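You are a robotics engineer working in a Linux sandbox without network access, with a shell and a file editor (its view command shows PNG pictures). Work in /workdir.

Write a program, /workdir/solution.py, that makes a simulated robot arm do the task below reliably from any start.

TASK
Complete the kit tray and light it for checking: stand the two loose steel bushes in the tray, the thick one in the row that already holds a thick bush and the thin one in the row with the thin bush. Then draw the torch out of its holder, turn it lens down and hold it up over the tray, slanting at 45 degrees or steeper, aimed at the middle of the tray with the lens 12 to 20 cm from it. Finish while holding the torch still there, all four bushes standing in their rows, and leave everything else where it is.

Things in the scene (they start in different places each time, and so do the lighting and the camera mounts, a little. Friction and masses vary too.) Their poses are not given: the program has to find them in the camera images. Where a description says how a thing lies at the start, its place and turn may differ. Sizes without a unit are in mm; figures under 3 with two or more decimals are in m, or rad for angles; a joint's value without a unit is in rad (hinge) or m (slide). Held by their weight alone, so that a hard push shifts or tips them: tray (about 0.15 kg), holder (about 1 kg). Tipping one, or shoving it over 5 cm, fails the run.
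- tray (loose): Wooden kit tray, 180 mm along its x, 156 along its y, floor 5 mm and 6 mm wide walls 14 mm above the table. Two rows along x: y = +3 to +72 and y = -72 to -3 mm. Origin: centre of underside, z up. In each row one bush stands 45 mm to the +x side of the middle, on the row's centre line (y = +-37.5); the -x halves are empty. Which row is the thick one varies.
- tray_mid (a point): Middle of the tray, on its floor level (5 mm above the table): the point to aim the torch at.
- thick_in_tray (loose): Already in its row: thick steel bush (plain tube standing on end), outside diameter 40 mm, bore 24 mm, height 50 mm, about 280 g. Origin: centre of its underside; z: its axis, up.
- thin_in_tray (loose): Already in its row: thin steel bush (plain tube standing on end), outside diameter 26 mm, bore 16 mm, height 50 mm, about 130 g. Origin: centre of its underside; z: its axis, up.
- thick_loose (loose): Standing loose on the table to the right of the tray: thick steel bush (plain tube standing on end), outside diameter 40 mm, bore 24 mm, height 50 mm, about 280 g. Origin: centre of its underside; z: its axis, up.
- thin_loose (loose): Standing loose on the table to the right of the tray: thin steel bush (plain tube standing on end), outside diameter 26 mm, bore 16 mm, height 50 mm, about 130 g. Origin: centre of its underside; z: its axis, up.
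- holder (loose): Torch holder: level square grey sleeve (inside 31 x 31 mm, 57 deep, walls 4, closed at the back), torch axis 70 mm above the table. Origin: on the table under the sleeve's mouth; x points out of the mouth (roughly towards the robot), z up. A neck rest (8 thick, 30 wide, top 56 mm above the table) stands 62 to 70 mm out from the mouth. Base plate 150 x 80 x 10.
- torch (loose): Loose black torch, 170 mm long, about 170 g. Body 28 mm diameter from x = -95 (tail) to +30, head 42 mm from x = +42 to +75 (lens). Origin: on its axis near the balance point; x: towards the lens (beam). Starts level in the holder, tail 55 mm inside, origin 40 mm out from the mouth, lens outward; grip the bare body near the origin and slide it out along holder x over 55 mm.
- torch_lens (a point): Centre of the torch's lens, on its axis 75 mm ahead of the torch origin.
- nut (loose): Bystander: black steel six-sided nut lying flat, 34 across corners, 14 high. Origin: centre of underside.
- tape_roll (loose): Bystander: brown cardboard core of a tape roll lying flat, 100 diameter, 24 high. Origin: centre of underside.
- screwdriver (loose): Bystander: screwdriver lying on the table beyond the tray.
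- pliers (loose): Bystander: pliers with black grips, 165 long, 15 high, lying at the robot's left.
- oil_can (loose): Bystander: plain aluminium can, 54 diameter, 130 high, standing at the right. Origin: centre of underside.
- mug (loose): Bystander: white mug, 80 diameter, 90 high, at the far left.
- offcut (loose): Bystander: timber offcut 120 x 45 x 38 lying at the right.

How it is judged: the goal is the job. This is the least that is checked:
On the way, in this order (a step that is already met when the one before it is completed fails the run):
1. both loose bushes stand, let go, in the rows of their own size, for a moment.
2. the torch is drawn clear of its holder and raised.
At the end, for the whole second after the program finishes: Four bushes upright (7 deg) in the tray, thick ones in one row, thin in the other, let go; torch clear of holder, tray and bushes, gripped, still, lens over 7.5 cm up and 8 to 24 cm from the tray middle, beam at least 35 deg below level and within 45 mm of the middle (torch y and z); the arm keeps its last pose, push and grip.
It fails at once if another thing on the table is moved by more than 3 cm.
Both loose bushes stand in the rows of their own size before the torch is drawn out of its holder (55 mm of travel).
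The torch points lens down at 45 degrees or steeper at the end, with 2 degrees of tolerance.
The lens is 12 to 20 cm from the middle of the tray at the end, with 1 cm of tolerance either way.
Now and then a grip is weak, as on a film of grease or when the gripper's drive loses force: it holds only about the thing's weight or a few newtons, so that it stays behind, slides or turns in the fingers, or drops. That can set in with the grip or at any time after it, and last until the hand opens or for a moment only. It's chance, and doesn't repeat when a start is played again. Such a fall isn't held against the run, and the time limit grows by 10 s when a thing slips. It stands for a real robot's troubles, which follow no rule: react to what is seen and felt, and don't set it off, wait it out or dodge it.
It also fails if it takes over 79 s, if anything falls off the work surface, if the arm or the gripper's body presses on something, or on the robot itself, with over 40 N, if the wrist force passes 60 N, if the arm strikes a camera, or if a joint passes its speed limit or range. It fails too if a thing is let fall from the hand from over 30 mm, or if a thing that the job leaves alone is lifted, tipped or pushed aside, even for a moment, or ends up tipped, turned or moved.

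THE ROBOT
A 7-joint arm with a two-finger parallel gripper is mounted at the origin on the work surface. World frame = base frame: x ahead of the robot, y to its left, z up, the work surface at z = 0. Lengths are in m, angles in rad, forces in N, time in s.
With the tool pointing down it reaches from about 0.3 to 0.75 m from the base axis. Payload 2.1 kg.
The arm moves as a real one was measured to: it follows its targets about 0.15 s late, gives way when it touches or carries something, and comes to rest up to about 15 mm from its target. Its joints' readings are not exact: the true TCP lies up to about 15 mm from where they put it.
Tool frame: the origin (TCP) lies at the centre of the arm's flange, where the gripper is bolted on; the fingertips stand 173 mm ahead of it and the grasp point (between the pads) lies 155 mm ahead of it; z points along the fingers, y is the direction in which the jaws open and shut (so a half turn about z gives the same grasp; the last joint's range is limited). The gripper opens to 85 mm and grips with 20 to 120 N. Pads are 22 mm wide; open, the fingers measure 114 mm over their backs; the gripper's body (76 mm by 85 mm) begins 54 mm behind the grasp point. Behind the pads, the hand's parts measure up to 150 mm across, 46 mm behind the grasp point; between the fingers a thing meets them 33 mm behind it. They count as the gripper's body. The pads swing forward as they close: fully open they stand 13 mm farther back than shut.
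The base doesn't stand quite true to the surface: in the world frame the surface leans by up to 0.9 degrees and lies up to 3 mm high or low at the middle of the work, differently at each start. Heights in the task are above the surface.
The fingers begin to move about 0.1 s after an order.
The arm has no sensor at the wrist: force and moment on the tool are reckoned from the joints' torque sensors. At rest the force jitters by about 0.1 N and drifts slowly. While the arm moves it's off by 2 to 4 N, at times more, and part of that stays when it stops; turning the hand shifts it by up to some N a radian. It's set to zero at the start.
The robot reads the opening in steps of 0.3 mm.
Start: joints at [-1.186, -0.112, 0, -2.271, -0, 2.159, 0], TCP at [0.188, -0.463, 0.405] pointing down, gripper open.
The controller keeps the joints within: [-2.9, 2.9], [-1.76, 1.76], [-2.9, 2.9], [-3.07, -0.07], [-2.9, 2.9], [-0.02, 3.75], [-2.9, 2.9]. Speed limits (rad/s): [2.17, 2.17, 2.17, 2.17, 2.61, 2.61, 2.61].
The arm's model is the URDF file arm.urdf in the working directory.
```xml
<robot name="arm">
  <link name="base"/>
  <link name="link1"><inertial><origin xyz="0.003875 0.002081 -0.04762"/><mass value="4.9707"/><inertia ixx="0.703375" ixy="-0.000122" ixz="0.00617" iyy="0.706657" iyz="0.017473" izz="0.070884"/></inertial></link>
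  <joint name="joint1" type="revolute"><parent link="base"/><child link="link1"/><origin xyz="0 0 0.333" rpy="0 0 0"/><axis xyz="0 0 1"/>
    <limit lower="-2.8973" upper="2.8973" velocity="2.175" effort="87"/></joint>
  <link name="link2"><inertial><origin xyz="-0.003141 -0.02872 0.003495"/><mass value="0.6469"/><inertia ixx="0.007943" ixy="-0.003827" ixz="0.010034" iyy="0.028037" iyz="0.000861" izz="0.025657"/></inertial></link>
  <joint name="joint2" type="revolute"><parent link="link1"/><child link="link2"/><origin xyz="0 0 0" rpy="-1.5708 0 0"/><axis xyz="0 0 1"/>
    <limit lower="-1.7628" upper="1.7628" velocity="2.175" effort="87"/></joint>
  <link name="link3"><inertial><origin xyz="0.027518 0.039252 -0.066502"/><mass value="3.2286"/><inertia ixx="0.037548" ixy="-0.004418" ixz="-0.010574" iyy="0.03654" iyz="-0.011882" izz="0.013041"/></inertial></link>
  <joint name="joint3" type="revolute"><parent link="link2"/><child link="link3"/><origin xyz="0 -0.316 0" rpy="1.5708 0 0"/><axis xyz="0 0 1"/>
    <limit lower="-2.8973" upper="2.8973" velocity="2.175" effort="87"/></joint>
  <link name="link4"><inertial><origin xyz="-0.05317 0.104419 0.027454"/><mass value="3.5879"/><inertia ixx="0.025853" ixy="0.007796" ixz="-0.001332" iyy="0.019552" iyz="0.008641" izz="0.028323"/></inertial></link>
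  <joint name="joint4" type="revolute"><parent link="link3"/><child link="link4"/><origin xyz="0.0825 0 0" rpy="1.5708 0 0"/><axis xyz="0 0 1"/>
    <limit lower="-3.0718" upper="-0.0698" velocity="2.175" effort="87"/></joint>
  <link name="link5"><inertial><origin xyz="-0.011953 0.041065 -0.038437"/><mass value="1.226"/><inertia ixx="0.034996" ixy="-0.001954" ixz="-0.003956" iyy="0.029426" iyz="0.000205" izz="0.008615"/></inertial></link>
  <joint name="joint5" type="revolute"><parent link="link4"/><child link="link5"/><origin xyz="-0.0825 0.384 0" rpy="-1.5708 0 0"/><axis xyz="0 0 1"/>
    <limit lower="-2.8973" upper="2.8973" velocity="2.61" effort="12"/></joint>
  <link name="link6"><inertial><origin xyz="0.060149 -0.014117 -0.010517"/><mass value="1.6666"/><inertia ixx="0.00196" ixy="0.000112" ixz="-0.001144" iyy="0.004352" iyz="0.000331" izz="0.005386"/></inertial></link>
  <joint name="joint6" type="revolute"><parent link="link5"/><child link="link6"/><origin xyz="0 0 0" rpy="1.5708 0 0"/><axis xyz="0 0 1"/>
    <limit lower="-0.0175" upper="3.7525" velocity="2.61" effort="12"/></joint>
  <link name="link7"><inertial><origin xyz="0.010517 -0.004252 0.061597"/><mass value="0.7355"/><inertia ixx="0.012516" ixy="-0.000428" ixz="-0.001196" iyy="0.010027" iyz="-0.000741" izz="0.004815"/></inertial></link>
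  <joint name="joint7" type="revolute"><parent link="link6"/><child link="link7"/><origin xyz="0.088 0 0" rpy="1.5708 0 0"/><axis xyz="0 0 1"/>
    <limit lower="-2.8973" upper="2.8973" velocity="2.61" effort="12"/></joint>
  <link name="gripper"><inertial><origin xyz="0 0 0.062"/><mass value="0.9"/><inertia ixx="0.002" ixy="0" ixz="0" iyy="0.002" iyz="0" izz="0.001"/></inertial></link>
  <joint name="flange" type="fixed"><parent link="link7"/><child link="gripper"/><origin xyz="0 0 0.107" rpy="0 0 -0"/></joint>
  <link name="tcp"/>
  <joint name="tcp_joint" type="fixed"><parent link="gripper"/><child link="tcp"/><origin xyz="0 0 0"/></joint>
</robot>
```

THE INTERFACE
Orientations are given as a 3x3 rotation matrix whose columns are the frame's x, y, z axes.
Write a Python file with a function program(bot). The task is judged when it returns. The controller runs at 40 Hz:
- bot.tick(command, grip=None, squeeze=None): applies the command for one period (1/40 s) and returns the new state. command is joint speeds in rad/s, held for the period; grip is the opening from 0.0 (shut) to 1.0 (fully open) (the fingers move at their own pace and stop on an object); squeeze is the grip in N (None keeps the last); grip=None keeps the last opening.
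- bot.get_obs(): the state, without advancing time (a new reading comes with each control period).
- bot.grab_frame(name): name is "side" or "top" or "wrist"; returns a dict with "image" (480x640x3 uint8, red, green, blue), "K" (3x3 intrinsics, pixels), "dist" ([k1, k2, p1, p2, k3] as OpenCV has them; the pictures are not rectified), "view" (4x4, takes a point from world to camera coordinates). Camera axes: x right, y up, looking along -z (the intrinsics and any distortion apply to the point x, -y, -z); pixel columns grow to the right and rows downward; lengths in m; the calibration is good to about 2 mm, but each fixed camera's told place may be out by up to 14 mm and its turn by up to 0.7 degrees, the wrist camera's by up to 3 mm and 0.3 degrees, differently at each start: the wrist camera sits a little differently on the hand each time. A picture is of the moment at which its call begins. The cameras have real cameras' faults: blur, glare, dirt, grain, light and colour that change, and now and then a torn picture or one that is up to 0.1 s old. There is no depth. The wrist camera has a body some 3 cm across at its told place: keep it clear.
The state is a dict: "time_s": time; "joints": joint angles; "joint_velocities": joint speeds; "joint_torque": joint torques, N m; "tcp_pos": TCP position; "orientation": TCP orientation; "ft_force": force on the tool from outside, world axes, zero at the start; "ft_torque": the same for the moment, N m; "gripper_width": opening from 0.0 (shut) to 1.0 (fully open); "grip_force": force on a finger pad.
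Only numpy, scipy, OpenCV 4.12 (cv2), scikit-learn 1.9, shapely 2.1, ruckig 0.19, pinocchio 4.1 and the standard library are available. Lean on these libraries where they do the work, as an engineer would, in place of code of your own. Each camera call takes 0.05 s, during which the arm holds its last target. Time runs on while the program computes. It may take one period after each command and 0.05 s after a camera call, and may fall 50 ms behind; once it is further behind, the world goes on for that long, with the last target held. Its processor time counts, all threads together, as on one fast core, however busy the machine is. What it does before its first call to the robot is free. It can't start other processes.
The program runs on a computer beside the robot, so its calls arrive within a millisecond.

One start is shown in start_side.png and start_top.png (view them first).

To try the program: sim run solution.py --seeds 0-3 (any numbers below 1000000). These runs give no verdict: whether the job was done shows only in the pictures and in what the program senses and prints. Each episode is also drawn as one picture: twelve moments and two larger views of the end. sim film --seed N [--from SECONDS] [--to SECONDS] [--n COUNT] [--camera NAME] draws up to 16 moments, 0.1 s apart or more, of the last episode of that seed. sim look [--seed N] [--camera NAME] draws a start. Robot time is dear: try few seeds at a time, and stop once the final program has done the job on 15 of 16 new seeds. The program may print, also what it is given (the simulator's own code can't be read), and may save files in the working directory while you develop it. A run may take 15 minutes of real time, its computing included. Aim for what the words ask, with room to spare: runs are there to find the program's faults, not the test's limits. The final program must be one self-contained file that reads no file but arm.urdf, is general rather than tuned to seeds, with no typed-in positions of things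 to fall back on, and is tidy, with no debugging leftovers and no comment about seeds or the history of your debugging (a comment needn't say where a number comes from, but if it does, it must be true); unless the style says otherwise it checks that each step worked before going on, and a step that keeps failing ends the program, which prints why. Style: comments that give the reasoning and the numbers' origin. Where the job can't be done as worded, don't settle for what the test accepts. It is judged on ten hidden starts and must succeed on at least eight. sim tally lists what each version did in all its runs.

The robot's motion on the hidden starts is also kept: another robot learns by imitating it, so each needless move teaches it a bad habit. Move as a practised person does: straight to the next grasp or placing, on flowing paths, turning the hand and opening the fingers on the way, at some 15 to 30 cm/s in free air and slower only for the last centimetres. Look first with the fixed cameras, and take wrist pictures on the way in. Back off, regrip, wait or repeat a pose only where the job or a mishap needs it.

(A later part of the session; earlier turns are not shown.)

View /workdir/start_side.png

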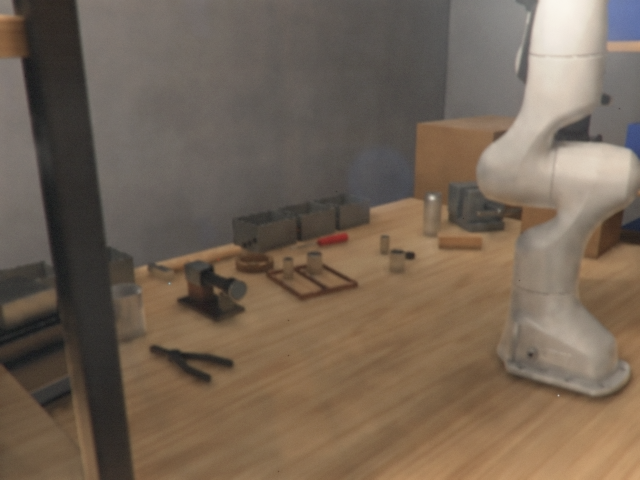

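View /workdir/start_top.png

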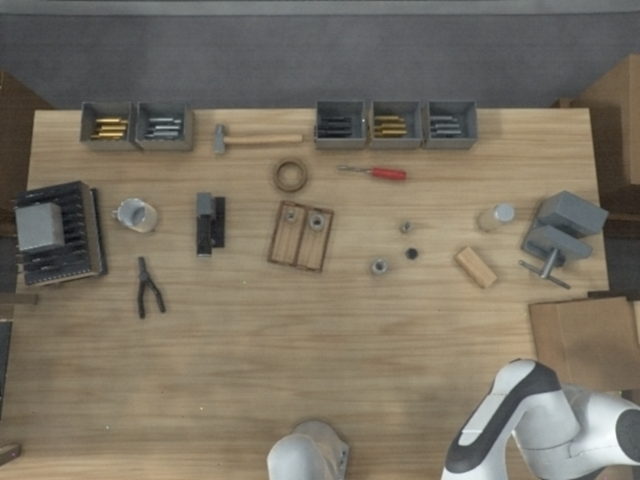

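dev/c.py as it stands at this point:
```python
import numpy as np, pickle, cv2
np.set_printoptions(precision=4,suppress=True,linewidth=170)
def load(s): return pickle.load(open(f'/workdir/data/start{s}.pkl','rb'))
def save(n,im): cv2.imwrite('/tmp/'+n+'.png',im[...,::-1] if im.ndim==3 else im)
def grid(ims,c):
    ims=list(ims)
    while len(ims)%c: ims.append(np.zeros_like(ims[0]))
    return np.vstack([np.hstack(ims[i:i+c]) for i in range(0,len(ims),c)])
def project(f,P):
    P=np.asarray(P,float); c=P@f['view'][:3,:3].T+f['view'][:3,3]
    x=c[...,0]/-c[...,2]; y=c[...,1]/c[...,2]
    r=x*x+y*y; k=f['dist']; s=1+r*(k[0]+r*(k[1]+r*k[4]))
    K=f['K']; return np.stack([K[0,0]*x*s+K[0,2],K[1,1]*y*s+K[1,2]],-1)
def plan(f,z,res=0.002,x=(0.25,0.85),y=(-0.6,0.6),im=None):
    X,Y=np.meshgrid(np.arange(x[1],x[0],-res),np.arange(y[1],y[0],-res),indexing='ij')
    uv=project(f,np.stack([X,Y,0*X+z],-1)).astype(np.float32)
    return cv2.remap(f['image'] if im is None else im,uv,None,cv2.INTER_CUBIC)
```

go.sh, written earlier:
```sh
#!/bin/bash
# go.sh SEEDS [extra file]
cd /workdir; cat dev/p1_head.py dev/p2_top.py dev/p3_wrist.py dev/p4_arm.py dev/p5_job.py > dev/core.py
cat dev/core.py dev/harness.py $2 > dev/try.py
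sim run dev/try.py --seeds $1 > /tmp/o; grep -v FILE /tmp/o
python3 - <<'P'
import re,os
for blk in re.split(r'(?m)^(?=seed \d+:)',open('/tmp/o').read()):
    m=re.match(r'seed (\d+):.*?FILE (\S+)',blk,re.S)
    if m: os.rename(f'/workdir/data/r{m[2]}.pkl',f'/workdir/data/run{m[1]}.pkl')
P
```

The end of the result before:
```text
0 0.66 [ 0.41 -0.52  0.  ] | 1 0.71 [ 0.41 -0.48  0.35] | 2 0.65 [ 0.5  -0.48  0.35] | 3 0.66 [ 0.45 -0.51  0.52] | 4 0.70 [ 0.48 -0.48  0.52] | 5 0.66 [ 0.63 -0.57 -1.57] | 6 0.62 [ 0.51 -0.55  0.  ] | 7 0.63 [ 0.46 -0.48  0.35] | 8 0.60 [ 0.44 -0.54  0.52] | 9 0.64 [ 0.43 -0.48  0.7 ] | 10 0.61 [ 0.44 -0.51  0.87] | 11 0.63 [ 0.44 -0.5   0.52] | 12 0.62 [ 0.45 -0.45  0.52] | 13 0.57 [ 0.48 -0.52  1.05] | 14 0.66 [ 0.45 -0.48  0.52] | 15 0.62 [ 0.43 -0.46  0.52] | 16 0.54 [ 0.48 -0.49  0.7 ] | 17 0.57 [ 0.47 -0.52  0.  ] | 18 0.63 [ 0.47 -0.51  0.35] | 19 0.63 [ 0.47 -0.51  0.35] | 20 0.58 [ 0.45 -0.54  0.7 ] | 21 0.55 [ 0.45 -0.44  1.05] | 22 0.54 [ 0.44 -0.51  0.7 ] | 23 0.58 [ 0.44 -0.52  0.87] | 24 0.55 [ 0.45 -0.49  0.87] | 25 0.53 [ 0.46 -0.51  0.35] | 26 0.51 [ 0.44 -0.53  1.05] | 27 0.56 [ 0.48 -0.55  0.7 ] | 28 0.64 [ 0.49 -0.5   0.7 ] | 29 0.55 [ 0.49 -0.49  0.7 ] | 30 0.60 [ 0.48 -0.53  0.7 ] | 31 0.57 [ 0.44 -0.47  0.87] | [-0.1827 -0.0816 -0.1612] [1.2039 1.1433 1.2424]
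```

```bash
cd /workdir/dev; time ./go.sh 0-1
```

```text
seed 0: ran (18.74 s, 0.62 s of it while the program computed)
  peaks (forces smoothed over 0.04 s; joint_speed as a share of its limit): {'wrist_N': 11.66, 'joint_speed': 0.8}
  printed:
    grasp 2.549999999999996 [-0.     -0.0151 -0.0008] [-0.5071  0.9061 38.4292] 0.03842915690866511 60.31663991510868
    touch 4.975000000000005 0.09436708886209622 0.20981557705690257 [-2.3 -2.3 -2.2 -2.2 -2.4 -2.3 -2.1 -2.6 -2.2 -1.9 -1.6 -2.1 -1.2 34.1 -1.1 13.5]
    grasp 7.225000000000034 [ 0.0035 -0.0104 -0.0038] [-0.0054  0.7377 38.0794] 0.02496252927400468 58.79715006798506
    touch 9.725000000000069 -3.8865852274273944 0.1283231532369573 [-2.  -1.9 -2.4 -1.7 -2.3 -1.  -1.6 -1.2 -0.4 -0.7 -0.2 -2.1 30.7  2.3 -0.3  9.6]
    grasp 12.725000000000108 [-0.3851 -0.1723  9.3003] 0.025947892271662765 58.87391209602356
    end 16.675000000000114 [-0.5418  0.7092  0.9846] [-0.4743  0.2425  0.2312 -2.0872 -2.832   2.9096  2.8412]
seed 1: ran (19.81 s, 0.71 s of it while the program computed)
  peaks (forces smoothed over 0.04 s; joint_speed as a share of its limit): {'wrist_N': 24.37, 'joint_speed': 0.85}
  printed:
    grasp 2.549999999999996 [ 0.0189 -0.0342 -0.0037] [-0.0187  0.7955 37.3574] 0.02496252927400468 58.730045557022095
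    touch 5.47500000000001 1.081078878890959 0.25210559976497393 [-1.4 -1.3 -1.5 -0.3 -0.5 -0.7 -1.3 -1.6 -1.4 -1.5 -0.6 -0.6 -0.6 26.6  3.   9.8]
    grasp 8.350000000000048 [ 0.0211 -0.0329 -0.0012] [-0.9645 -0.1532 37.7914] 0.0387576112412178 60.180849619209766
    touch 11.37500000000009 4.99015343204788 0.36471841631644786 [-2.2 -2.4 -2.3 -1.9 -1.7 -2.  -2.6 -2.1 -1.2 -1.2 -2.1 10.2  3.   4.   5.1  7.3]
    grasp 14.050000000000125 [ 1.1274  0.1497 10.9054] 0.025947892271662765 58.82285714149475
    end 17.65000000000007 [ 9.6757 -4.7539  9.4692] [-0.4075  0.0109  0.5637 -2.3959 -2.0323  2.8058  2.0158]
seed 0 drawn, picture: /workdir/pics/film_36_0.png
seed 1 drawn, picture: /workdir/pics/film_36_1.png
2 run

real	0m39.353s
user	0m0.055s
sys	0m0.007s
```

View /workdir/pics/film_36_0.png

```bash
cd /workdir/dev; cat > show.py <<'E'
from c import *
import sys
exec(open('core.py').read())
s=int(sys.argv[1]); R=pickle.load(open(f'../data/run{s}.pkl','rb'))
if 'n' in sys.argv[2]:
    for i,n,sp,fx,pose,ag in R['notes']:
        o=R['frames'][i][1]
        print('%.2f'%o['time_s'],i,n[:6],'v %.2f z %.0f'%(sp,(o['tcp_pos'][2]-.155)*1e3),None if fx is None else (fx*[1e3,1e3,1e3,1/DEG,1e3,1]).round(2),(pose*[1e3,1e3,1e3,1/DEG]).round(1),ag)
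if 't' in sys.argv[2]:
    a,b,k=float(sys.argv[3]),float(sys.argv[4]),int(sys.argv[5])
    for o,c,g,p in R['ticks'][::k]:
        if a<=o['time_s']<=b and p is not None:
            pt=o['tcp_pos']+.155*o['orientation'][:,2]
            print('%.2f'%o['time_s'],(pt*1e3).round(1),((pt-p[:3])*1e3).round(1),(pin.log3(o['orientation']@hand_rotation(*p[3:]).T)/DEG).round(1),'F',o['ft_force'].round(1),'w %.1f g %.0f'%(o['gripper_width']*85,o['grip_force']),c.round(1))
if 'i' in sys.argv[2]:
    a,b=float(sys.argv[3]),float(sys.argv[4]); ims=[]
    for n,o,f in R['frames']:
        if a<=o['time_s']<=b:
            v=f['image'].copy(); cv2.putText(v,'%.2f'%o['time_s'],(5,30),0,1,(0,255,0),2); ims.append(v)
    c=3 if len(ims)<=9 else 4 if len(ims)<=16 else 6
    g=grid(ims,c); k=1800/g.shape[1]; save('a',cv2.resize(g,None,fx=k,fy=k,interpolation=cv2.INTER_AREA))
E
python3 show.py 0 nt 0 20 4; python3 show.py 1 n
```

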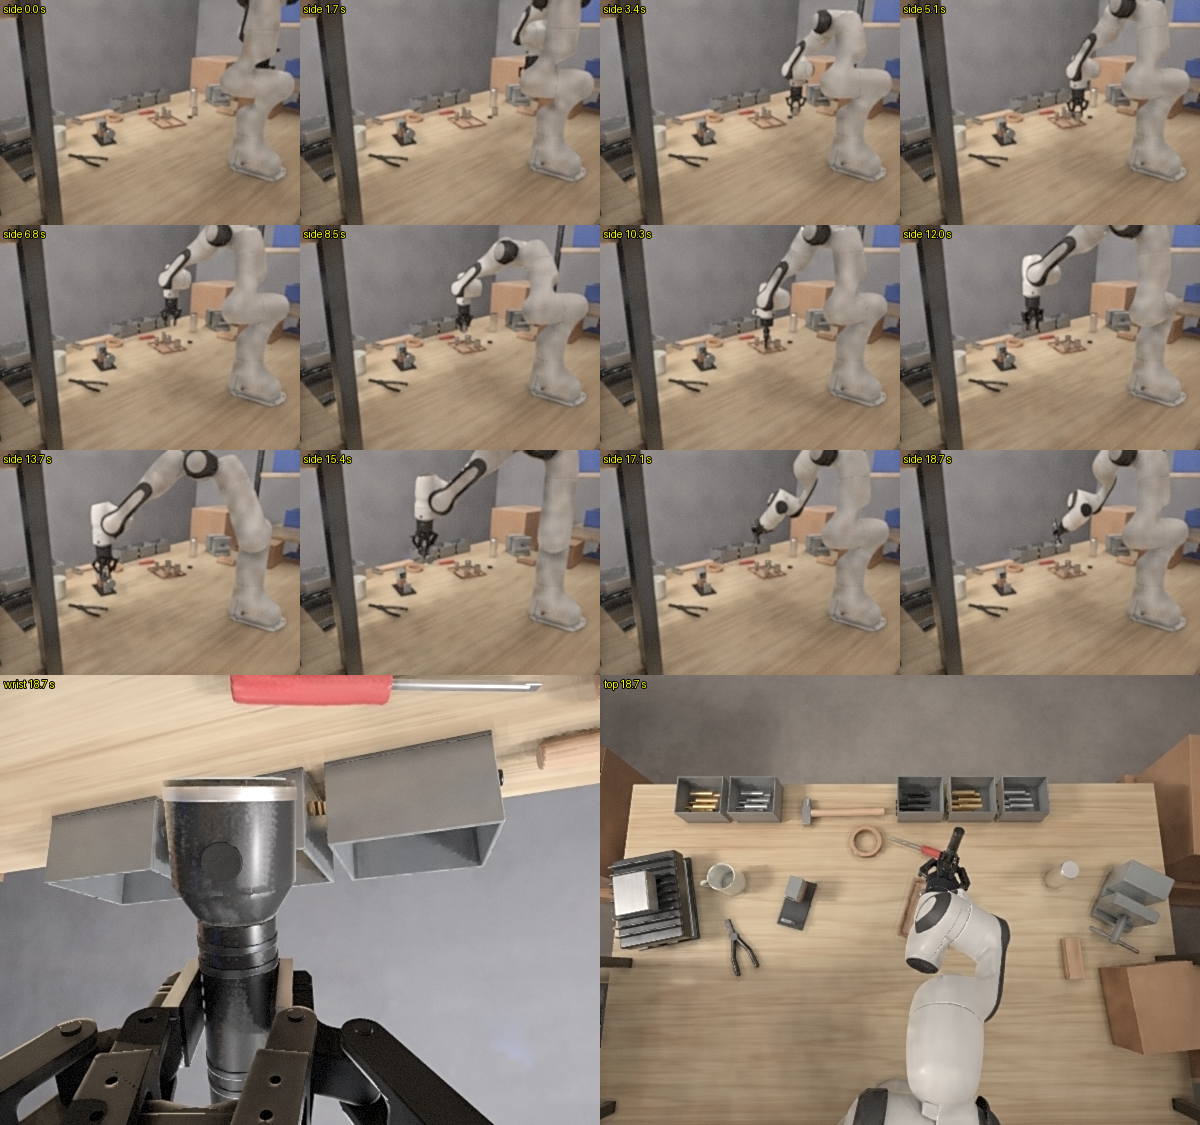

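```text
2.14 4 <lambd v 0.36 z 166 [ 527.12 -359.7     3.8     0.      7.8     0.63] [ 527.1 -359.7    3.8    0. ] 1
2.32 5 <lambd v 0.29 z 140 [ 528.32 -361.52   -0.09    0.      6.29    0.59] [ 527.8 -360.7    1.6    0. ] 2
2.49 6 <lambd v 0.19 z 114 [ 528.45 -361.9    -2.22    0.      4.41    0.65] [ 528.2 -361.4   -0.7    0. ] 3
2.67 7 <lambd v 0.15 z 87 [ 528.91 -360.7    -0.96   -0.      3.57    0.58] [ 528.5 -361.1   -0.8   -0. ] 4
4.32 8 tray_o v 0.30 z 71 None [ 552.3 -127.3   -0.8  -16.9] 0
4.49 9 tray_o v 0.28 z 72 None [ 552.3 -127.3   -0.8  -16.9] 0
4.67 10 tray_o v 0.21 z 73 None [ 552.3 -127.3   -0.8  -16.9] 0
6.82 11 <lambd v 0.33 z 130 [ 667.8  -215.25   -0.29   -0.      7.29    0.47] [ 667.8 -215.2   -0.3   -0. ] 1
6.99 12 <lambd v 0.25 z 123 [ 669.45 -217.34   -4.73   -0.      5.72    0.44] [ 668.8 -216.5   -2.9   -0. ] 2
7.17 13 <lambd v 0.17 z 110 [ 668.93 -217.83   -3.07   -0.      4.19    0.67] [ 668.9 -217.4   -3.    -0. ] 3
7.34 14 <lambd v 0.15 z 87 [ 669.3  -217.44   -5.     -0.      3.6     0.56] [ 669.  -217.4   -3.8   -0. ] 4
9.02 15 tray_o v 0.34 z 104 None [ 552.3 -127.3   -0.8  -16.9] 0
12.27 16 holder v 0.35 z 179 [553.55 305.13  80.15 163.26   6.69   0.39] [553.5 305.1  80.2 163.3] 1
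12.44 17 holder v 0.30 z 176 [553.61 304.77  81.79 164.23   5.77   0.34] [553.6 304.9  81.  163.8] 2
12.62 18 holder v 0.21 z 157 [553.3  303.74  79.91 164.92   4.24   0.44] [553.4 304.2  80.3 164.5] 3
12.79 19 holder v 0.16 z 130 [552.86 304.7   80.65 165.57   3.27   0.5 ] [553.1 304.5  80.5 165.1] 4
0.79 [ 187.7 -463.5  248.7] [-0. -0.  0.] [ 0.1  0.  -0. ] F [-0.  -0.4 -0. ] w 85.1 g 0 [-0.  -0.1 -0.  -0.1 -0.   0.1  0. ]
0.94 [ 187.7 -463.5  248.7] [-0.3 -0.1  0. ] [ 0.1  0.  -0. ] F [-0.2 -0.8  0.1] w 85.1 g 0 [ 0.1  0.1  0.1  0.1 -0.  -0.   0.1]
1.04 [ 189.9 -462.6  248.7] [-1.7 -0.4  0. ] [ 0.1  0.1 -0.1] F [-2.9 -0.1  0. ] w 72.9 g 0 [ 0.2  0.1  0.1  0.1  0.  -0.   0.1]
1.14 [ 199.  -458.7  248.4] [-2.3  0.1 -0.3] [0.1 0.1 0.2] F [-2.9 -0.9 -0.7] w 64.0 g 0 [ 0.2  0.2  0.2  0.2  0.  -0.1  0.1]
1.24 [ 215.7 -451.9  247.8] [-1.9  1.3 -0.9] [0.1 0.2 0.5] F [-4.2  0.3 -0.2] w 64.0 g 0 [ 0.3  0.2  0.2  0.2  0.  -0.1  0.1]
1.34 [ 239.  -444.5  247.8] [-1.2  0.9 -0.9] [-0.   0.3  0.5] F [-3.  -0.9 -0.6] w 64.0 g 0 [ 0.3  0.2  0.2  0.3  0.  -0.1  0.1]
1.44 [ 265.4 -437.   248. ] [-0.7 -0.6 -0.6] [-0.2  0.3  0.4] F [-1.5 -0.2  0.3] w 64.0 g 0 [ 0.3  0.4  0.2  0.2 -0.1  0.3  0.1]
1.54 [ 291.8 -428.6  246.1] [-0.8 -1.3 -0.8] [-0.1  0.3  0.3] F [-3.1 -0.8 -0.1] w 64.0 g 0 [ 0.3  0.4  0.2  0.2 -0.1  0.3  0.2]
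1.64 [ 318.4 -419.1  238.6] [-0.7 -0.9 -0.6] [0.  0.2 0.2] F [-1.9  0.1  1.2] w 64.0 g 0 [ 0.3  0.5  0.2  0.2 -0.1  0.3  0.2]
1.74 [ 346.3 -409.6  225.7] [ 0.8 -0.5 -0.1] [ 0.1 -0.2  0.1] F [-1.8  0.4 -0.2] w 64.0 g 0 [ 0.3  0.6  0.1  0.3 -0.2  0.2  0.2]
1.84 [ 374.  -399.5  210.9] [2.  0.5 0.1] [ 0.3 -0.5 -0.1] F [-5.   0.  -0.4] w 64.0 g 0 [ 0.4  0.6  0.1  0.4 -0.2  0.2  0.2]
1.94 [ 400.2 -390.   196. ] [1.8 0.8 0.2] [ 0.3 -0.5 -0.1] F [-4.1  0.7 -0.2] w 64.0 g 0 [ 0.4  0.6  0.1  0.4 -0.2  0.2  0.2]
2.04 [ 426.1 -381.1  181.2] [1.2 0.6 0.4] [ 0.2 -0.4 -0.1] F [-4.4  0.4 -0.7] w 64.0 g 0 [ 0.4  0.7  0.   0.5 -0.2  0.1  0.1]
2.14 [ 452.3 -372.1  166.3] [1.  0.5 0.6] [ 0.1 -0.3 -0.1] F [-4.9  0.3 -0.8] w 64.0 g 0 [ 0.6  1.1  0.   0.9 -0.3  0.2  0.2]
2.29 [ 490.5 -358.8  143.6] [1.3 1.  0.4] [ 0.1 -0.2 -0.1] F [-5.3  0.8 -0.1] w 64.0 g 0 [ 0.2  0.5 -0.1  0.4 -0.1  0.1  0.1]
2.44 [ 516.8 -354.5  121. ] [1.3 1.3 0.3] [ 0.1 -0.1 -0. ] F [-3.5  1.2 -0.9] w 64.0 g 0 [ 0.1  0.3 -0.1  0.  -0.   0.3 -0.3]
2.59 [ 527.7 -358.6   98.2] [ 1.   1.  -0.1] [ 0.1 -0.1 -0.5] F [-4.8  0.6 -0.3] w 64.0 g 0 [ 0.   0.2 -0.1 -0.2 -0.1  0.4  0.2]
2.74 [ 527.9 -361.1   75.3] [ 1.1 -0.1 -0.5] [ 0.1  0.  -0.6] F [-5.1  0.5  1.4] w 64.0 g 0 [ 0.1  0.6 -0.1  0.1 -0.1  0.5  0.1]
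2.84 [ 526.9 -362.    60.5] [ 1.4 -0.9 -0.2] [ 0.1 -0.  -0.6] F [-5.7 -0.6 -0.3] w 64.0 g 0 [ 0.1  0.2 -0.1  0.1 -0.   0.   0. ]
2.94 [ 527.  -361.7   47.3] [ 0.9 -0.5  0.2] [ 0.1 -0.1 -0.4] F [-4.1  0.1  0.9] w 64.0 g 0 [-0.  0.  0. -0.  0.  0. -0.]
3.04 [ 527.6 -360.6   39. ] [-0.2  0.8 -0.2] [ 0.1 -0.1 -0.2] F [-4.   1.4 -0.3] w 64.0 g 0 [-0.   0.   0.  -0.   0.  -0.1 -0.1]
3.14 [ 527.6 -359.9   37. ] [-0.6  1.6 -0.4] [ 0.2 -0.1 -0.2] F [-4.4 -1.  -1. ] w 61.7 g 0 [-0. -0.  0. -0.  0. -0. -0.]
3.24 [ 527.7 -360.    37.1] [-0.5  1.5 -0.3] [ 0.1 -0.1 -0.2] F [-4.5 -0.6 -0.1] w 47.3 g 0 [ 0. -0. -0.  0. -0. -0. -0.]
3.34 [ 528.2 -360.4   37.9] [0.  1.  0.6] [ 0.1 -0.1 -0.2] F [-5.6 -0.  -1.4] w 38.4 g 60 [-0.  -0.2  0.  -0.1  0.  -0.1 -0. ]
3.44 [ 528.  -360.5   37.7] [-0.2  0.9  0.2] [ 0.1 -0.1 -0.2] F [-6.2 -0.2 -3.1] w 38.4 g 60 [-0.  -0.3  0.  -0.1  0.1 -0.3 -0.1]
3.54 [ 528.6 -361.2   39.4] [ 0.4  0.3 -0.9] [-0.  -0.2 -0.2] F [-6.1  1.  -4.9] w 38.4 g 60 [-0.1 -0.2  0.1 -0.   0.1 -0.2 -0.1]
3.64 [ 529.8 -362.8   46.7] [ 1.6 -1.4 -2.2] [-0.4 -0.4 -0.2] F [-4.9  0.  -5.8] w 38.4 g 60 [-0.  -0.1  0.   0.   0.1 -0.2 -0.1]
3.74 [ 529.2 -364.    57.8] [ 1.  -2.6 -2.1] [-0.6 -0.2 -0.1] F [-6.3  0.7 -4.2] w 38.4 g 60 [ 0.1 -0.2  0.  -0.2  0.   0.   0.1]
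3.84 [ 528.4 -363.1   68.3] [ 0.4 -3.2 -0.3] [-0.6  0.1 -0.1] F [-6.1 -1.5 -2.9] w 38.4 g 60 [ 0.1 -0.4 -0.  -0.6 -0.1  0.6  0.2]
3.94 [ 527.9 -356.4   73.2] [ 0.9 -3.2  1.7] [-0.6  0.2  0.1] F [-5.3 -2.5 -2.9] w 38.4 g 60 [ 0.1 -0.4  0.1 -0.7 -0.   0.3  0.1]
4.04 [ 525.  -341.1   73.2] [-0.1 -1.5  1.5] [-0.3  0.7  0.4] F [-5.5 -2.4 -2.8] w 38.4 g 60 [ 0.2 -0.4  0.1 -0.7 -0.   0.4  0.1]
4.14 [ 522.1 -319.4   71.8] [-0.1 -0.4  0.1] [-0.2  0.7  0.9] F [-5.7 -0.9 -2.4] w 38.4 g 60 [ 0.2 -0.4  0.1 -0.6  0.   0.3  0.1]
4.24 [ 518.8 -293.3   70.7] [ 0.2 -0.3 -1. ] [-0.2  0.5  1. ] F [-5.3 -2.3 -2.4] w 38.4 g 60 [ 0.3 -0.4  0.1 -0.6  0.   0.2  0.2]
4.39 [ 512.4 -251.8   71. ] [-0.3 -0.2 -0.6] [-0.3  0.3  0.8] F [-5.9 -3.  -3.1] w 38.4 g 60 [ 0.7 -0.3  0.2 -0.6  0.1  0.2  0.6]
4.49 [ 508.1 -224.3   72.1] [-1.3 -0.5  0.4] [-0.4  0.2  0.7] F [-5.4 -2.5 -2.7] w 38.4 g 60 [ 0.5 -0.3  0.2 -0.6  0.1  0.2  0.4]
4.64 [ 504.3 -186.5   72.7] [-1.8 -1.   1.1] [-0.4  0.2  0.5] F [-6.6 -2.  -3.7] w 38.4 g 60 [ 0.1 -0.1  0.1 -0.2  0.   0.1  0.1]
4.79 [ 501.5 -161.1   71.9] [-1.6 -0.7  0.2] [-0.2  0.1  0.2] F [-7.8  1.1 -4. ] w 38.4 g 60 [ 0.   0.1  0.   0.  -0.   0.1 -0.1]
4.89 [ 500.  -152.8   70.8] [-1.5 -0.8 -0.4] [-0.2  0.1  0.1] F [-6.4  0.7 -2.7] w 38.4 g 60 [ 0.1  0.3 -0.1  0.1 -0.1  0.2 -0.2]
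4.99 [ 498.4 -150.1   67.5] [-1.5 -0.5  0.4] [-0.1  0.1 -0.3] F [-6.9 -1.1 -1.5] w 38.4 g 60 [ 0.1  0.2 -0.1  0.1 -0.1  0.2  0.2]
5.09 [ 497.9 -148.7   60.8] [-0.6  1.4  2.1] [ 0.2 -0.  -0.7] F [-7.5 -0.7 -2. ] w 38.4 g 60 [ 0.1  0.  -0.1 -0.  -0.1  0.1  0.1]
5.19 [ 498.2 -147.9   52.6] [-0.2  2.3  2. ] [ 0.5 -0.2 -0.8] F [-6.5 -1.9  0.1] w 38.4 g 60 [-0.1 -0.   0.1 -0.   0.  -0.1 -0.1]
5.29 [ 497.5 -148.2   46.6] [-0.9  1.9 -0.5] [ 0.6 -0.2 -0.9] F [-6.1 -0.3 -3. ] w 38.4 g 60 [-0.  -0.1  0.1 -0.   0.1 -0.2 -0.1]
5.39 [ 497.3 -148.5   46.1] [-1.   1.7 -1.6] [ 0.7 -0.2 -0.9] F [-5.9  0.3 -2.3] w 38.4 g 60 [ 0.1  0.3 -0.1  0.1 -0.1  0.3  0.1]
5.49 [ 497.5 -148.5   46.2] [-0.8  1.6 -1.4] [ 0.6 -0.2 -0.9] F [-6.3 -0.9 -2.3] w 38.4 g 60 [ 0.1  0.1 -0.1  0.  -0.1  0.1  0.1]
5.59 [ 497.2 -148.2   45.2] [-1.1  1.9  1. ] [ 0.7 -0.1 -0.9] F [-7.4 -0.8 -1.9] w 38.4 g 60 [ 0.   0.1 -0.1  0.  -0.1  0.1  0.1]
5.69 [ 497.4 -148.2   42.6] [-0.9  1.9  2.4] [ 0.6 -0.2 -0.7] F [-17.7   3.1  34.1] w 38.4 g 65 [ 0.   0.1 -0.   0.  -0.   0.1  0. ]
5.79 [ 498.5 -148.6   42.7] [0.2 1.5 7.3] [ 0.5 -0.3 -0.5] F [-9.2  1.5  9.9] w 38.4 g 61 [-0.1 -0.3  0.1 -0.1  0.2 -0.3 -0.2]
5.89 [ 498.2 -148.5   42.1] [-0.1  1.7  6.3] [ 0.4 -0.3 -0.5] F [-6.2 -0.9 -0.2] w 44.3 g 0 [-0.1 -0.1  0.1 -0.   0.1 -0.2 -0.1]
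5.99 [ 497.6 -148.2   41.3] [-0.7  1.9  2.3] [ 0.5 -0.2 -0.5] F [-6.6 -0.8  0.3] w 57.5 g 0 [-0.1 -0.3  0.1 -0.1  0.1 -0.2 -0.1]
6.09 [ 498.1 -148.6   42.4] [-0.2  1.6 -1.6] [ 0.4 -0.3 -0.5] F [-6.4  0.1 -3.3] w 58.1 g 0 [-0.1 -0.5  0.1 -0.1  0.2 -0.4 -0.2]
6.19 [ 499.4 -150.3   49.9] [ 1.1 -0.1 -4.6] [ 0.1 -0.5 -0.4] F [-6.3 -2.1 -3. ] w 58.1 g 0 [-0.1 -0.2  0.1  0.4  0.3 -0.7 -0.3]
6.29 [ 500.5 -151.7   66.8] [ 1.4 -1.2 -5.1] [-0.2 -0.4 -0.3] F [-7.3  0.1 -2.1] w 50.3 g 0 [-0.   0.1  0.   0.6  0.2 -0.7 -0.3]
6.39 [ 505.1 -153.1   89.9] [ 1.3 -0.6 -2.2] [-0.2 -0.3 -0.2] F [-7.9 -1.2 -2.4] w 49.9 g 0 [ 0.1  0.4 -0.1  0.9 -0.  -0.6 -0.3]
6.49 [ 515.2 -156.7  112. ] [0.4 0.6 1.6] [-0.2 -0.2 -0.1] F [-9.2 -0.2  0.2] w 49.9 g 0 [ 0.2  0.7 -0.2  1.2 -0.3 -0.5 -0.3]
6.59 [ 531.1 -163.2  126.4] [-1.2  1.6  4.1] [-0.2 -0.1  0. ] F [-9.1 -0.5  1. ] w 49.9 g 0 [ 0.2  0.7 -0.2  1.2 -0.2 -0.5 -0.3]
6.69 [ 553.9 -171.3  131.7] [-1.5  3.5  4.9] [ 0.3 -0.3 -0. ] F [-7.7  0.2 -0.2] w 49.9 g 0 [ 0.2  0.7 -0.1  1.2 -0.2 -0.5 -0.3]
6.79 [ 580.5 -182.7  130.9] [-0.5  3.   3.6] [ 0.6 -0.4 -0.1] F [-9.3 -0.1 -0.3] w 49.9 g 0 [ 0.1  0.7 -0.1  1.2 -0.1 -0.5 -0.3]
6.94 [ 619.3 -200.8  125.7] [ 0.4  1.2 -1.4] [ 0.6 -0.1 -0. ] F [-7.5 -3.   1. ] w 49.9 g 0 [ 0.2  0.5 -0.1  0.7 -0.1 -0.1 -0. ]
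7.09 [ 649.8 -210.3  116.8] [ 0.7  1.1 -3.6] [0.5 0.  0. ] F [-8.7 -1.2  0.8] w 49.9 g 0 [ 0.   0.2 -0.1  0.  -0.   0.5 -0.1]
7.24 [ 666.3 -213.8  101.3] [1.4 0.2 0.7] [ 0.3  0.1 -0.1] F [-6.1 -1.7 -0. ] w 49.9 g 0 [ 0.   0.4 -0.1 -0.2 -0.   0.8 -0.1]
7.34 [ 667.6 -215.6   87.3] [-0.8  0.9  1.8] [ 0.4  0.5 -0.2] F [-8.  -2.2  1. ] w 49.9 g 0 [ 0.1  0.5 -0.1 -0.1 -0.1  0.7  0.3]
7.49 [ 668.3 -217.5   63.6] [-0.6 -0.   0.5] [ 0.4  0.3 -0.2] F [-8.7 -0.3  1.9] w 49.9 g 0 [ 0.   0.1 -0.  -0.  -0.   0.2  0. ]
7.59 [ 668.6 -217.9   48.3] [-0.3 -0.5 -0.3] [ 0.4  0.1 -0.2] F [-8.3 -1.5 -0.6] w 49.9 g 0 [-0.  -0.   0.  -0.1  0.   0.1 -0. ]
7.69 [ 668.8 -217.4   37.4] [-0.1  0.  -0.7] [ 0.3  0.  -0.1] F [-8.  -1.8 -0.8] w 49.9 g 0 [-0.  0.  0. -0.  0. -0. -0.]
7.79 [ 668.8 -216.6   33.8] [-0.1  0.9 -0.6] [ 0.4  0.  -0. ] F [-7.9 -0.7 -0.7] w 49.9 g 0 [-0.  -0.  -0.  -0.   0.  -0.1 -0. ]
7.89 [ 668.8 -216.5   33.8] [-0.   0.9 -0.4] [ 0.4  0.  -0. ] F [-7.8 -1.5  0.2] w 36.8 g 0 [ 0. -0. -0. -0. -0. -0.  0.]
7.99 [ 669.  -216.7   34.3] [0.2 0.7 0.1] [ 0.3 -0.  -0. ] F [-6.1 -2.8  0.2] w 25.0 g 59 [ 0. -0. -0. -0. -0.  0.  0.]
8.09 [ 669.  -216.9   34.3] [0.1 0.6 0.1] [ 0.3 -0.  -0. ] F [-7.6 -0.8 -1.1] w 25.0 g 59 [-0.  -0.3  0.  -0.1  0.  -0.2 -0. ]
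8.19 [ 669.2 -217.    35. ] [ 0.4  0.4 -0.9] [ 0.3 -0.1 -0. ] F [-8.  -1.9 -2.8] w 25.0 g 59 [-0.  -0.3  0.  -0.1  0.1 -0.2 -0.1]
8.29 [ 671.2 -218.1   41.4] [ 2.3 -0.6 -2.4] [ 0.1 -0.4 -0. ] F [-8.9 -2.8 -3.6] w 25.0 g 59 [-0.1 -0.5  0.1 -0.4  0.  -0.2 -0.3]
8.39 [ 671.3 -218.8   55.7] [ 3.2 -2.1 -2.8] [-0.2 -0.4 -0.2] F [-8.3 -2.1 -4.2] w 25.0 g 59 [-0.1 -0.6  0.1 -0.6 -0.  -0.  -0.5]
8.49 [ 666.9 -215.8   74.5] [ 2.6 -2.6 -1.8] [-0.5 -0.2 -0.2] F [-7.7 -2.5 -2.8] w 25.0 g 59 [-0.1 -0.6  0.1 -0.8 -0.   0.3 -0.7]
8.59 [ 658.4 -207.6   92.1] [ 1.8 -1.6  0. ] [-0.7  0.1  0. ] F [-7.3 -3.8 -2.3] w 25.0 g 59 [-0.  -0.6  0.1 -1.  -0.   0.5 -0.9]
8.69 [ 644.2 -194.9  102.8] [-0.9  0.3  1.4] [-0.7  0.6  0.2] F [-8.1 -4.2 -0.5] w 25.0 g 59 [-0.  -0.6  0.1 -0.9  0.   0.5 -1. ]
8.79 [ 627.5 -180.1  106.1] [-2.5  1.   1.9] [-0.7  0.8  0.4] F [-9.1 -4.3 -1.9] w 25.0 g 59 [ 0.  -0.5  0.1 -0.8  0.1  0.4 -1. ]
8.89 [ 610.7 -164.9  105.3] [-2.4  0.4  1.1] [-0.8  0.6  0.5] F [-9.9 -5.3 -1.8] w 25.0 g 59 [ 0.1 -0.5  0.1 -0.8  0.1  0.3 -0.9]
8.99 [ 593.6 -150.1  103.9] [-2.4 -0.8 -0.4] [-0.8  0.4  0.6] F [-9.7 -6.  -1.5] w 25.0 g 59 [ 0.1 -0.5  0.1 -0.7  0.2  0.3 -1. ]
9.14 [ 567.9 -126.7  103.2] [-2.4 -1.3 -1.1] [-0.7  0.2  0.7] F [-10.1  -6.4  -2.9] w 25.0 g 59 [ 0.1 -0.1  0.  -0.4  0.2  0.2 -0.8]
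9.24 [ 552.1 -113.   103.5] [-1.7 -1.7 -0.4] [-0.5  0.1  0.3] F [-10.3  -7.5  -0.7] w 25.0 g 59 [ 0.2  0.1 -0.  -0.3 -0.   0.4 -0.5]
9.34 [ 538.1 -101.8   99.8] [-2.3 -1.6  0.2] [-0.3  0.1  0.3] F [-9.  -8.9 -0.5] w 25.0 g 59 [ 0.2  0.3 -0.1 -0.1 -0.1  0.4 -0.1]
9.44 [527.6 -91.5  89.3] [-2.7 -1.3  0.8] [-0.1  0.1  0.2] F [-11.6  -8.9  -0.6] w 25.0 g 59 [ 0.2  0.3 -0.1 -0.  -0.1  0.3  0.1]
9.54 [521.4 -81.5  75.4] [-2.3  0.8  1.6] [ 0.3 -0.  -0.1] F [-12.4  -9.7  -1.3] w 25.0 g 59 [ 0.2  0.2 -0.2  0.  -0.2  0.2  0.5]
9.64 [519.3 -76.6  61.2] [-1.2  2.3  7. ] [ 0.6 -0.2 -0.5] F [-11.2 -10.6  -1. ] w 25.0 g 59 [-0.   0.8 -0.   0.3 -0.   0.3 -0. ]
9.74 [518.8 -77.1  49.4] [-1.3  1.2 -0.3] [ 0.7 -0.2 -0.6] F [-11.3  -8.8  -2.8] w 25.0 g 59 [-0.1 -0.1  0.1 -0.   0.1 -0.2 -0.2]
9.84 [518.  -78.2  44.2] [-2.1  0.2 -2.9] [ 0.7 -0.1 -0.7] F [-10.5  -9.4  -1.7] w 25.0 g 59 [-0.1 -0.1  0.1 -0.   0.1 -0.2 -0.1]
9.94 [519.3 -78.6  45.9] [-0.8 -0.2 -3.2] [ 0.6 -0.3 -0.7] F [-11.   -9.8  -1.7] w 25.0 g 59 [ 0.   0.2 -0.   0.1 -0.1  0.1  0.1]
10.04 [520.6 -79.1  48.3] [ 0.4 -0.7 -2.6] [ 0.5 -0.5 -0.7] F [-12.3  -8.7  -2.3] w 25.0 g 59 [ 0.1  0.1 -0.1  0.  -0.1  0.3  0.2]
10.14 [520.2 -78.8  47.6] [ 0.1 -0.5 -0.9] [ 0.5 -0.5 -0.6] F [-10.8  -8.4  -1.9] w 25.0 g 59 [ 0.   0.1 -0.1  0.  -0.1  0.1  0.1]
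10.24 [519.1 -77.9  45.3] [-1.   0.5  0.7] [ 0.6 -0.2 -0.6] F [-10.4  -9.3  -1. ] w 25.0 g 59 [ 0.   0.1 -0.   0.  -0.1  0.1  0. ]
10.34 [518.2 -77.4  41.6] [-1.9  1.   1. ] [ 0.7 -0.1 -0.5] F [-11.6  -9.7  -0.7] w 25.0 g 59 [ 0.   0.1 -0.   0.  -0.   0.1  0. ]
10.44 [518.8 -77.5  38.5] [-1.3  0.9  1.9] [ 0.7 -0.2 -0.4] F [-11.8  -8.5   2.3] w 25.0 g 59 [ 0.  0. -0. -0. -0.  0.  0.]
10.54 [519.8 -77.9  38.4] [-0.3  0.5  6.5] [ 0.6 -0.3 -0.3] F [-13.1  -8.    6. ] w 25.0 g 60 [-0.1 -0.3  0.1 -0.1  0.1 -0.3 -0.2]
10.64 [519.6 -77.8  38. ] [-0.5  0.5  5.7] [ 0.6 -0.2 -0.3] F [-10.8 -10.2   0.2] w 30.9 g 0 [-0.1 -0.1  0.1 -0.   0.1 -0.2 -0.1]
10.74 [519.2 -77.8  37.4] [-0.9  0.6  2.1] [ 0.6 -0.1 -0.3] F [-11.   -9.3   0.9] w 43.7 g 0 [-0.  -0.3  0.1 -0.1  0.1 -0.2 -0.1]
10.84 [519.7 -78.   38.3] [-0.5  0.4 -1.6] [ 0.5 -0.2 -0.3] F [-11.2  -8.8  -0. ] w 44.0 g 0 [-0.1 -0.5  0.1 -0.1  0.2 -0.4 -0.1]
10.94 [521.1 -79.2  45.1] [ 1.  -0.8 -4.5] [ 0.3 -0.5 -0.3] F [-11.2  -9.4  -4.1] w 44.0 g 0 [ 0.1 -0.5  0.1  0.   0.3 -0.5  0. ]
11.04 [522.  -79.4  61.7] [ 1.8 -1.8 -5. ] [-0.1 -0.4 -0.2] F [-11.  -11.5  -2.1] w 53.5 g 0 [ 0.3 -0.4 -0.1  0.1  0.2 -0.6  0.6]
11.14 [522.2 -73.8  85.5] [ 1.5 -1.3 -2.7] [-0.1 -0.3  0.1] F [-11.7 -11.   -1.4] w 55.8 g 0 [ 0.4 -0.4 -0.   0.1  0.2 -0.6  0.8]
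11.24 [522.2 -61.1 110.8] [ 0.4 -0.6  0.6] [-0.  -0.2  0.3] F [-12.2 -11.9  -1.9] w 55.8 g 0 [ 0.4 -0.3  0.   0.2  0.1 -0.5  1.2]
11.34 [523.3 -40.9 134.7] [-0.4  0.6  2.5] [-0.  -0.1  0.3] F [-12.4  -9.   -1.2] w 55.8 g 0 [ 0.5 -0.1  0.   0.3  0.1 -0.4  1.3]
11.44 [525.2 -15.1 155.2] [-0.9  1.3  2.1] [-0.1 -0.1  0.1] F [-12.1  -9.9  -0.1] w 55.8 g 0 [ 0.5  0.   0.   0.3 -0.  -0.3  1.3]
11.54 [527.5  12.  169.4] [-1.3  0.8  0.5] [-0.1 -0.  -0.1] F [-10.2  -8.5  -0.4] w 55.8 g 0 [ 0.5  0.3  0.   0.4 -0.1 -0.1  1.3]
11.64 [530.4  38.7 176.7] [-1.1 -0.4 -0.1] [-0.1 -0.  -0.2] F [-11.4  -7.7   0.5] w 55.8 g 0 [ 0.5  0.2  0.   0.3 -0.1 -0.1  1.3]
11.74 [533.4  66.4 179.6] [-0.7 -0.6  0.9] [ 0.  -0.1 -0.2] F [-11.4  -8.6  -0.4] w 55.8 g 0 [ 0.5  0.2 -0.   0.3 -0.1 -0.1  1.3]
11.84 [536.7  95.6 180.1] [-0.1  0.8  1.4] [ 0.3 -0.2 -0.2] F [-10.7  -7.9  -0.3] w 55.8 g 0 [ 0.5  0.3 -0.   0.4 -0.1 -0.1  1.3]
11.94 [539.2 125.1 179.4] [-0.2  2.4  0.7] [ 0.5 -0.1 -0.2] F [-10.7  -6.3  -1. ] w 55.8 g 0 [ 0.5  0.3 -0.1  0.4 -0.1 -0.1  1.3]
12.04 [541.6 153.4 178.6] [-0.5  2.8 -0.1] [ 0.5  0.  -0.2] F [-10.9  -5.   -0.5] w 55.8 g 0 [ 0.5  0.3 -0.1  0.5 -0.1 -0.2  1.3]
12.14 [544.3 181.  178.4] [-0.5  2.5 -0.4] [ 0.4  0.1 -0.1] F [-9.3 -5.5 -1.1] w 55.8 g 0 [ 0.6  0.4 -0.1  0.5 -0.1 -0.2  1.2]
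12.24 [547.2 207.9 178.7] [-0.3  1.6  0. ] [ 0.3  0.1 -0.1] F [-10.   -3.5   0.2] w 55.8 g 0 [ 0.5  0.4 -0.1  0.5 -0.1 -0.1  1.1]
12.39 [551.3 247.8 178.3] [-0.   0.6  0.5] [ 0.1  0.  -0.2] F [-9.  -0.9 -1.1] w 55.8 g 0 [ 0.3  0.4 -0.1  0.2 -0.1  0.5  0.6]
12.54 [551.5 280.1 166.6] [-0.8 -1.1  0.3] [-0.2  0.3 -0.2] F [-8.2 -2.1  1.4] w 55.8 g 0 [ 0.2  0.2 -0.  -0.  -0.1  0.4  0.1]
12.69 [551.6 299.3 145.5] [-1.3 -1.   0.8] [-0.4  0.5 -0.1] F [-8.  -0.1  1.4] w 55.8 g 0 [ 0.1  0.3 -0.  -0.4 -0.1  0.8 -0.3]
12.79 [552.8 304.  129.8] [-0.3 -0.6  0.1] [-0.3  0.3 -0. ] F [-8.1 -1.4 -0.9] w 55.8 g 0 [ 0.1  0.4 -0.1 -0.2 -0.1  0.6 -0.2]
12.94 [554.4 304.2 107.1] [ 1.2  0.  -0.3] [-0.2  0.2 -0.3] F [-7.7 -2.4 -0.1] w 55.8 g 0 [-0.   0.  -0.  -0.1 -0.   0.1 -0. ]
13.04 [554.3 304.3  95.4] [ 1.1  0.  -0.2] [-0.1  0.2 -0.4] F [-7.5 -2.1 -0.9] w 55.8 g 0 [-0.   0.1  0.   0.   0.   0.   0.1]
13.14 [553.9 304.7  90.3] [ 0.8  0.2 -0.2] [-0.1  0.2 -0.4] F [-8.2 -2.6 -0.5] w 55.8 g 0 [-0.   0.   0.   0.   0.  -0.1 -0. ]
13.24 [553.7 304.6  89.8] [ 0.6  0.1 -0. ] [-0.1  0.2 -0.4] F [-8.9 -2.3  0.3] w 55.8 g 0 [-0. -0.  0. -0.  0. -0. -0.]
13.34 [553.6 304.6  89.7] [ 0.5  0.1 -0.1] [-0.1  0.2 -0.4] F [-9.3 -2.3  0.3] w 46.6 g 0 [-0. -0.  0. -0. -0.  0. -0.]
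13.44 [553.5 304.5  89.6] [ 0.4  0.  -0.2] [-0.1  0.2 -0.4] F [-9.8 -1.6  0.2] w 31.5 g 0 [-0. -0.  0. -0. -0.  0. -0.]
13.59 [553.4 304.5  89.9] [0.3 0.  0. ] [-0.1  0.2 -0.4] F [-8.3 -1.7  1.6] w 25.9 g 59 [ 0.2 -0.8 -0.  -1.   0.   0.3  0.3]
13.74 [551.6 305.   89.9] [ 1.  -0.2 -0.9] [-0.2  0.3 -0.3] F [-4.9 -2.6  0.1] w 25.9 g 59 [ 0.1 -0.3  0.  -0.4  0.   0.3  0.2]
13.89 [539.2 308.6  90. ] [ 1.8 -0.2 -0.8] [-0.1 -0.   0.6] F [-7.4 -0.9 -1.9] w 25.9 g 59 [ 0.1 -0.2  0.  -0.3  0.   0.1  0.2]
14.04 [520.  312.6  89.8] [-0.  -0.7 -1. ] [-0.3 -0.1  0.9] F [-8.  -2.  -1.7] w 25.9 g 59 [ 0.1 -0.2  0.  -0.3  0.   0.1  0.1]
14.19 [502.9 316.8  90.3] [ 0.2 -1.2 -0.6] [-0.3 -0.3  0.9] F [-6.2 -2.7 -2.4] w 25.9 g 59 [ 0.2 -0.4  0.1 -0.6  0.   0.2  0.3]
14.29 [491.8 319.5  90.3] [ 0.7 -1.6 -0.5] [-0.4 -0.3  0.9] F [-7.  -1.9 -2.9] w 25.9 g 59 [ 0.  -0.2  0.  -0.2  0.1 -0.   0.1]
14.39 [481.2 321.9  90.1] [ 1.  -2.1 -0.8] [-0.4 -0.3  0.9] F [-7.9 -3.1 -3.2] w 25.9 g 59 [-0.  -0.2  0.1  0.1  0.1 -0.6 -0. ]
14.49 [474.2 323.9  92.8] [ 1.  -2.1 -1. ] [-0.5 -0.4  0.8] F [-8.4 -1.9 -4.2] w 25.9 g 59 [-0.1 -0.2  0.1  0.2  0.2 -0.5 -0.3]
14.59 [473.4 326.1 102. ] [ 1.9 -0.4 -1.3] [-0.1 -0.7  0.6] F [-8.  -2.  -5.2] w 25.9 g 59 [-0.  -0.2  0.   0.2  0.1 -0.4 -0.1]
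14.69 [472.4 326.2 115.4] [ 1.  -0.3 -2.1] [ 0.  -0.7  0.1] F [-8.1 -1.9 -4.5] w 25.9 g 59 [-0.  -0.2  0.   0.1  0.1 -0.4 -0.1]
14.84 [471.2 325.4 139.6] [-0.4 -0.7 -0.4] [-0.1 -0.4 -0.2] F [-8.6 -1.1 -3. ] w 25.9 g 59 [ 0.  -0.5 -0.1 -0.3 -0.2 -0.  -0. ]
14.94 [472.1 322.9 155.4] [-0.8  0.3  0.4] [-0.1 -0.3 -0.1] F [-8.9 -0.3 -3.9] w 25.9 g 59 [-0.  -0.5 -0.2 -0.3 -0.2  0.1 -0.1]
15.09 [479.  308.3 178.3] [-0.5  2.4  0.7] [ 0.3  0.1 -0.2] F [-8.8  0.9 -1.8] w 25.9 g 59 [-0.1 -0.5 -0.3 -0.5 -0.5  0.6 -0.1]
15.19 [485.5 287.9 192.1] [-1.5  1.3 -0.4] [ 0.2  0.7 -0.2] F [-7.9  0.4 -1.8] w 25.9 g 59 [-0.1 -0.3 -0.3 -0.5 -0.6  0.6  0. ]
15.34 [500.7 248.1 208.8] [-0.8 -1.  -0.4] [-0.1  0.6 -0.3] F [-9.2  0.4 -4.5] w 25.9 g 59 [-0.4 -0.5 -0.6 -0.9 -1.3  1.4  0.5]
15.44 [510.5 221.6 212.6] [-1.2 -1.4  0.3] [ 0.   0.4 -0.3] F [-9.5 -0.1 -3.4] w 25.9 g 59 [-0.3 -0.2 -0.3 -0.4 -0.8  0.7  0.2]
15.54 [520.3 196.5 213.1] [-1.6 -0.4  0.6] [0.1 0.3 0.2] F [-8.7 -1.6 -4.1] w 25.9 g 59 [-0.6 -0.1 -0.5 -0.6 -1.8  1.5  0.6]
15.69 [536.2 156.7 212.3] [-0.8 -1.1 -0.2] [0.  0.3 0.3] F [-7.2 -0.5 -5.2] w 25.9 g 59 [-0.4  0.1 -0.2 -0.2 -1.1  0.7  0.5]
15.79 [546.6 131.5 212. ] [-0.6 -0.2 -0.4] [0.  0.3 0.3] F [-8.1 -0.  -5.9] w 25.9 g 59 [-0.5  0.2 -0.2  0.  -1.3  0.8  0.7]
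15.94 [562.3  92.  213.3] [-0.2 -0.5  0.8] [ 0.3  0.1 -0.2] F [-5.6 -3.2 -5.2] w 25.9 g 59 [-0.5  0.4 -0.3  0.3 -2.   0.7  1.2]
16.04 [572.2  66.1 214.6] [-0.4 -0.4  2.1] [ 1.1  0.3 -1.1] F [-6.9 -2.3 -5.6] w 25.9 g 59 [-0.5  0.4 -0.3  0.5 -2.   0.6  1.8]
16.19 [589.6  26.3 216.6] [ 1.7 -1.1  4.1] [ 2.7 -0.  -2.8] F [-6.8 -1.2 -7.2] w 25.9 g 59 [-0.2  0.5 -0.3  0.9 -2.   0.4  2. ]
16.29 [607.1  -1.3 222.6] [ 9.1 -2.6 10.1] [ 4.5  0.1 -4.5] F [-7.1 -2.2 -8.2] w 25.9 g 59 [-0.5  0.5  0.2  1.  -2.   0.2  2. ]
16.44 [642.7 -32.8 242.5] [29.5  5.  30. ] [ 6.4 -0.9 -6. ] F [-5.5 -2.5 -7.9] w 25.9 g 59 [-2.   0.3  2.   0.6 -2.  -1.3  2. ]
16.54 [663.2 -41.4 251.6] [39.8 22.5 39.1] [ 7.6 -0.6 -6.4] F [-1.7  0.2 -3. ] w 25.9 g 59 [-2.   0.1  2.   0.  -2.  -0.8  2. ]
16.64 [669.2 -51.3 242.3] [35.6 38.6 29.8] [ 8.   1.2 -7.7] F [-2.5  1.6 -4.5] w 25.9 g 59 [-1.   0.3  0.7  0.  -2.  -1.1  2. ]
16.79 [661.9 -94.5 217.9] [14.9 30.2  5.5] [  8.8   3.2 -12.4] F [ -3.6   0.9 -10.1] w 25.9 g 59 [-0.1  0.1 -0.   0.1 -2.  -0.2  2. ]
16.89 [ 659.4 -127.5  215.3] [ 6.1 13.1  2.9] [  9.1   2.9 -14.2] F [-2.  -3.4 -8. ] w 25.9 g 59 [ 0.1  0.  -0.1  0.  -2.  -0.2  2. ]
17.04 [ 658.8 -148.7  216.2] [1.  3.6 3.8] [ 10.1   0.3 -14. ] F [-3.3 -1.8 -7. ] w 25.9 g 59 [ 0.2 -0.  -0.3 -0.  -2.   0.1  0. ]
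17.14 [ 659.5 -147.9  215.6] [1.1 5.8 3.1] [  9.   -0.6 -11.6] F [-2.2 -0.  -7.3] w 25.9 g 59 [ 0.1  0.  -0.2  0.   0.   0.1  0. ]
17.29 [ 657.1 -151.   212.5] [-1.2  2.6 -0. ] [ 3.1  0.1 -5.3] F [-3.6 -2.4 -8.8] w 25.9 g 59 [ 0.1  0.  -0.   0.   0.   0.   0. ]
17.39 [ 657.1 -153.5  212.9] [-1.2  0.1  0.4] [ 1.6  0.2 -4.2] F [-2.9 -4.  -8.5] w 25.9 g 59 [ 0.  0. -0.  0.  0.  0.  0.]
1.86 4 <lambd v 0.40 z 161 None [ 364.  -338.5    0.     0. ] 0
2.03 5 <lambd v 0.30 z 136 [ 381.08 -372.74   -0.8     0.      6.59    0.49] [ 381.1 -372.7   -0.8    0. ] 1
2.26 6 <lambd v 0.17 z 102 [ 382.04 -372.37   -0.6    -0.      4.23    0.82] [ 381.9 -372.4   -0.6    0. ] 2
2.43 7 <lambd v 0.12 z 82 [ 385.15 -374.09   -6.21    0.      3.18    0.66] [ 383.5 -373.3   -3.4    0. ] 3
2.61 8 <lambd v 0.10 z 76 [ 381.61 -371.23   -2.07   -0.      2.75    0.56] [ 382.9 -372.6   -3.    -0. ] 4
2.78 9 <lambd v 0.08 z 71 [ 382.96 -372.87   -6.      0.      2.32    0.48] [ 382.9 -372.7   -3.7    0. ] 5
4.98 10 tray_o v 0.29 z 68 [467.53  72.87  -7.36  16.4    6.39   0.25] [467.5  72.9  -7.4  16.4] 1
5.16 11 tray_o v 0.28 z 67 None [467.5  72.9  -7.4  16.4] 1
8.11 12 <lambd v 0.29 z 122 None [ 610.7 -304.9   -7.4    0. ] 0
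8.28 13 <lambd v 0.23 z 117 [ 612.01 -314.51    0.34   -0.      5.23    0.64] [ 612.  -314.5    0.3   -0. ] 1
8.46 14 <lambd v 0.18 z 98 [ 611.66 -314.78   -0.64    0.      4.12    0.64] [ 611.8 -314.7   -0.3   -0. ] 2
8.63 15 <lambd v 0.13 z 76 [ 612.45 -315.17   -2.46    0.      3.2     0.54] [ 612.1 -314.9   -1.2    0. ] 3
10.93 16 tray_o v 0.29 z 106 None [467.5  72.9  -7.4  16.4] 1
13.61 17 holder v 0.30 z 171 [647.4  244.53  63.06 192.96   6.55   0.45] [647.4 244.5  63.1 193. ] 1
13.78 18 holder v 0.24 z 168 [643.27 242.31  64.27 193.04   5.2    0.37] [645.3 243.4  63.7 193. ] 2
13.96 19 holder v 0.20 z 150 [640.7  242.33  68.82 193.13   4.3    0.51] [642.6 242.8  66.7 193.1] 3
14.13 20 holder v 0.15 z 123 [635.97 243.16  74.53 194.55   3.17   0.62] [638.5 243.   71.5 194. ] 4
```

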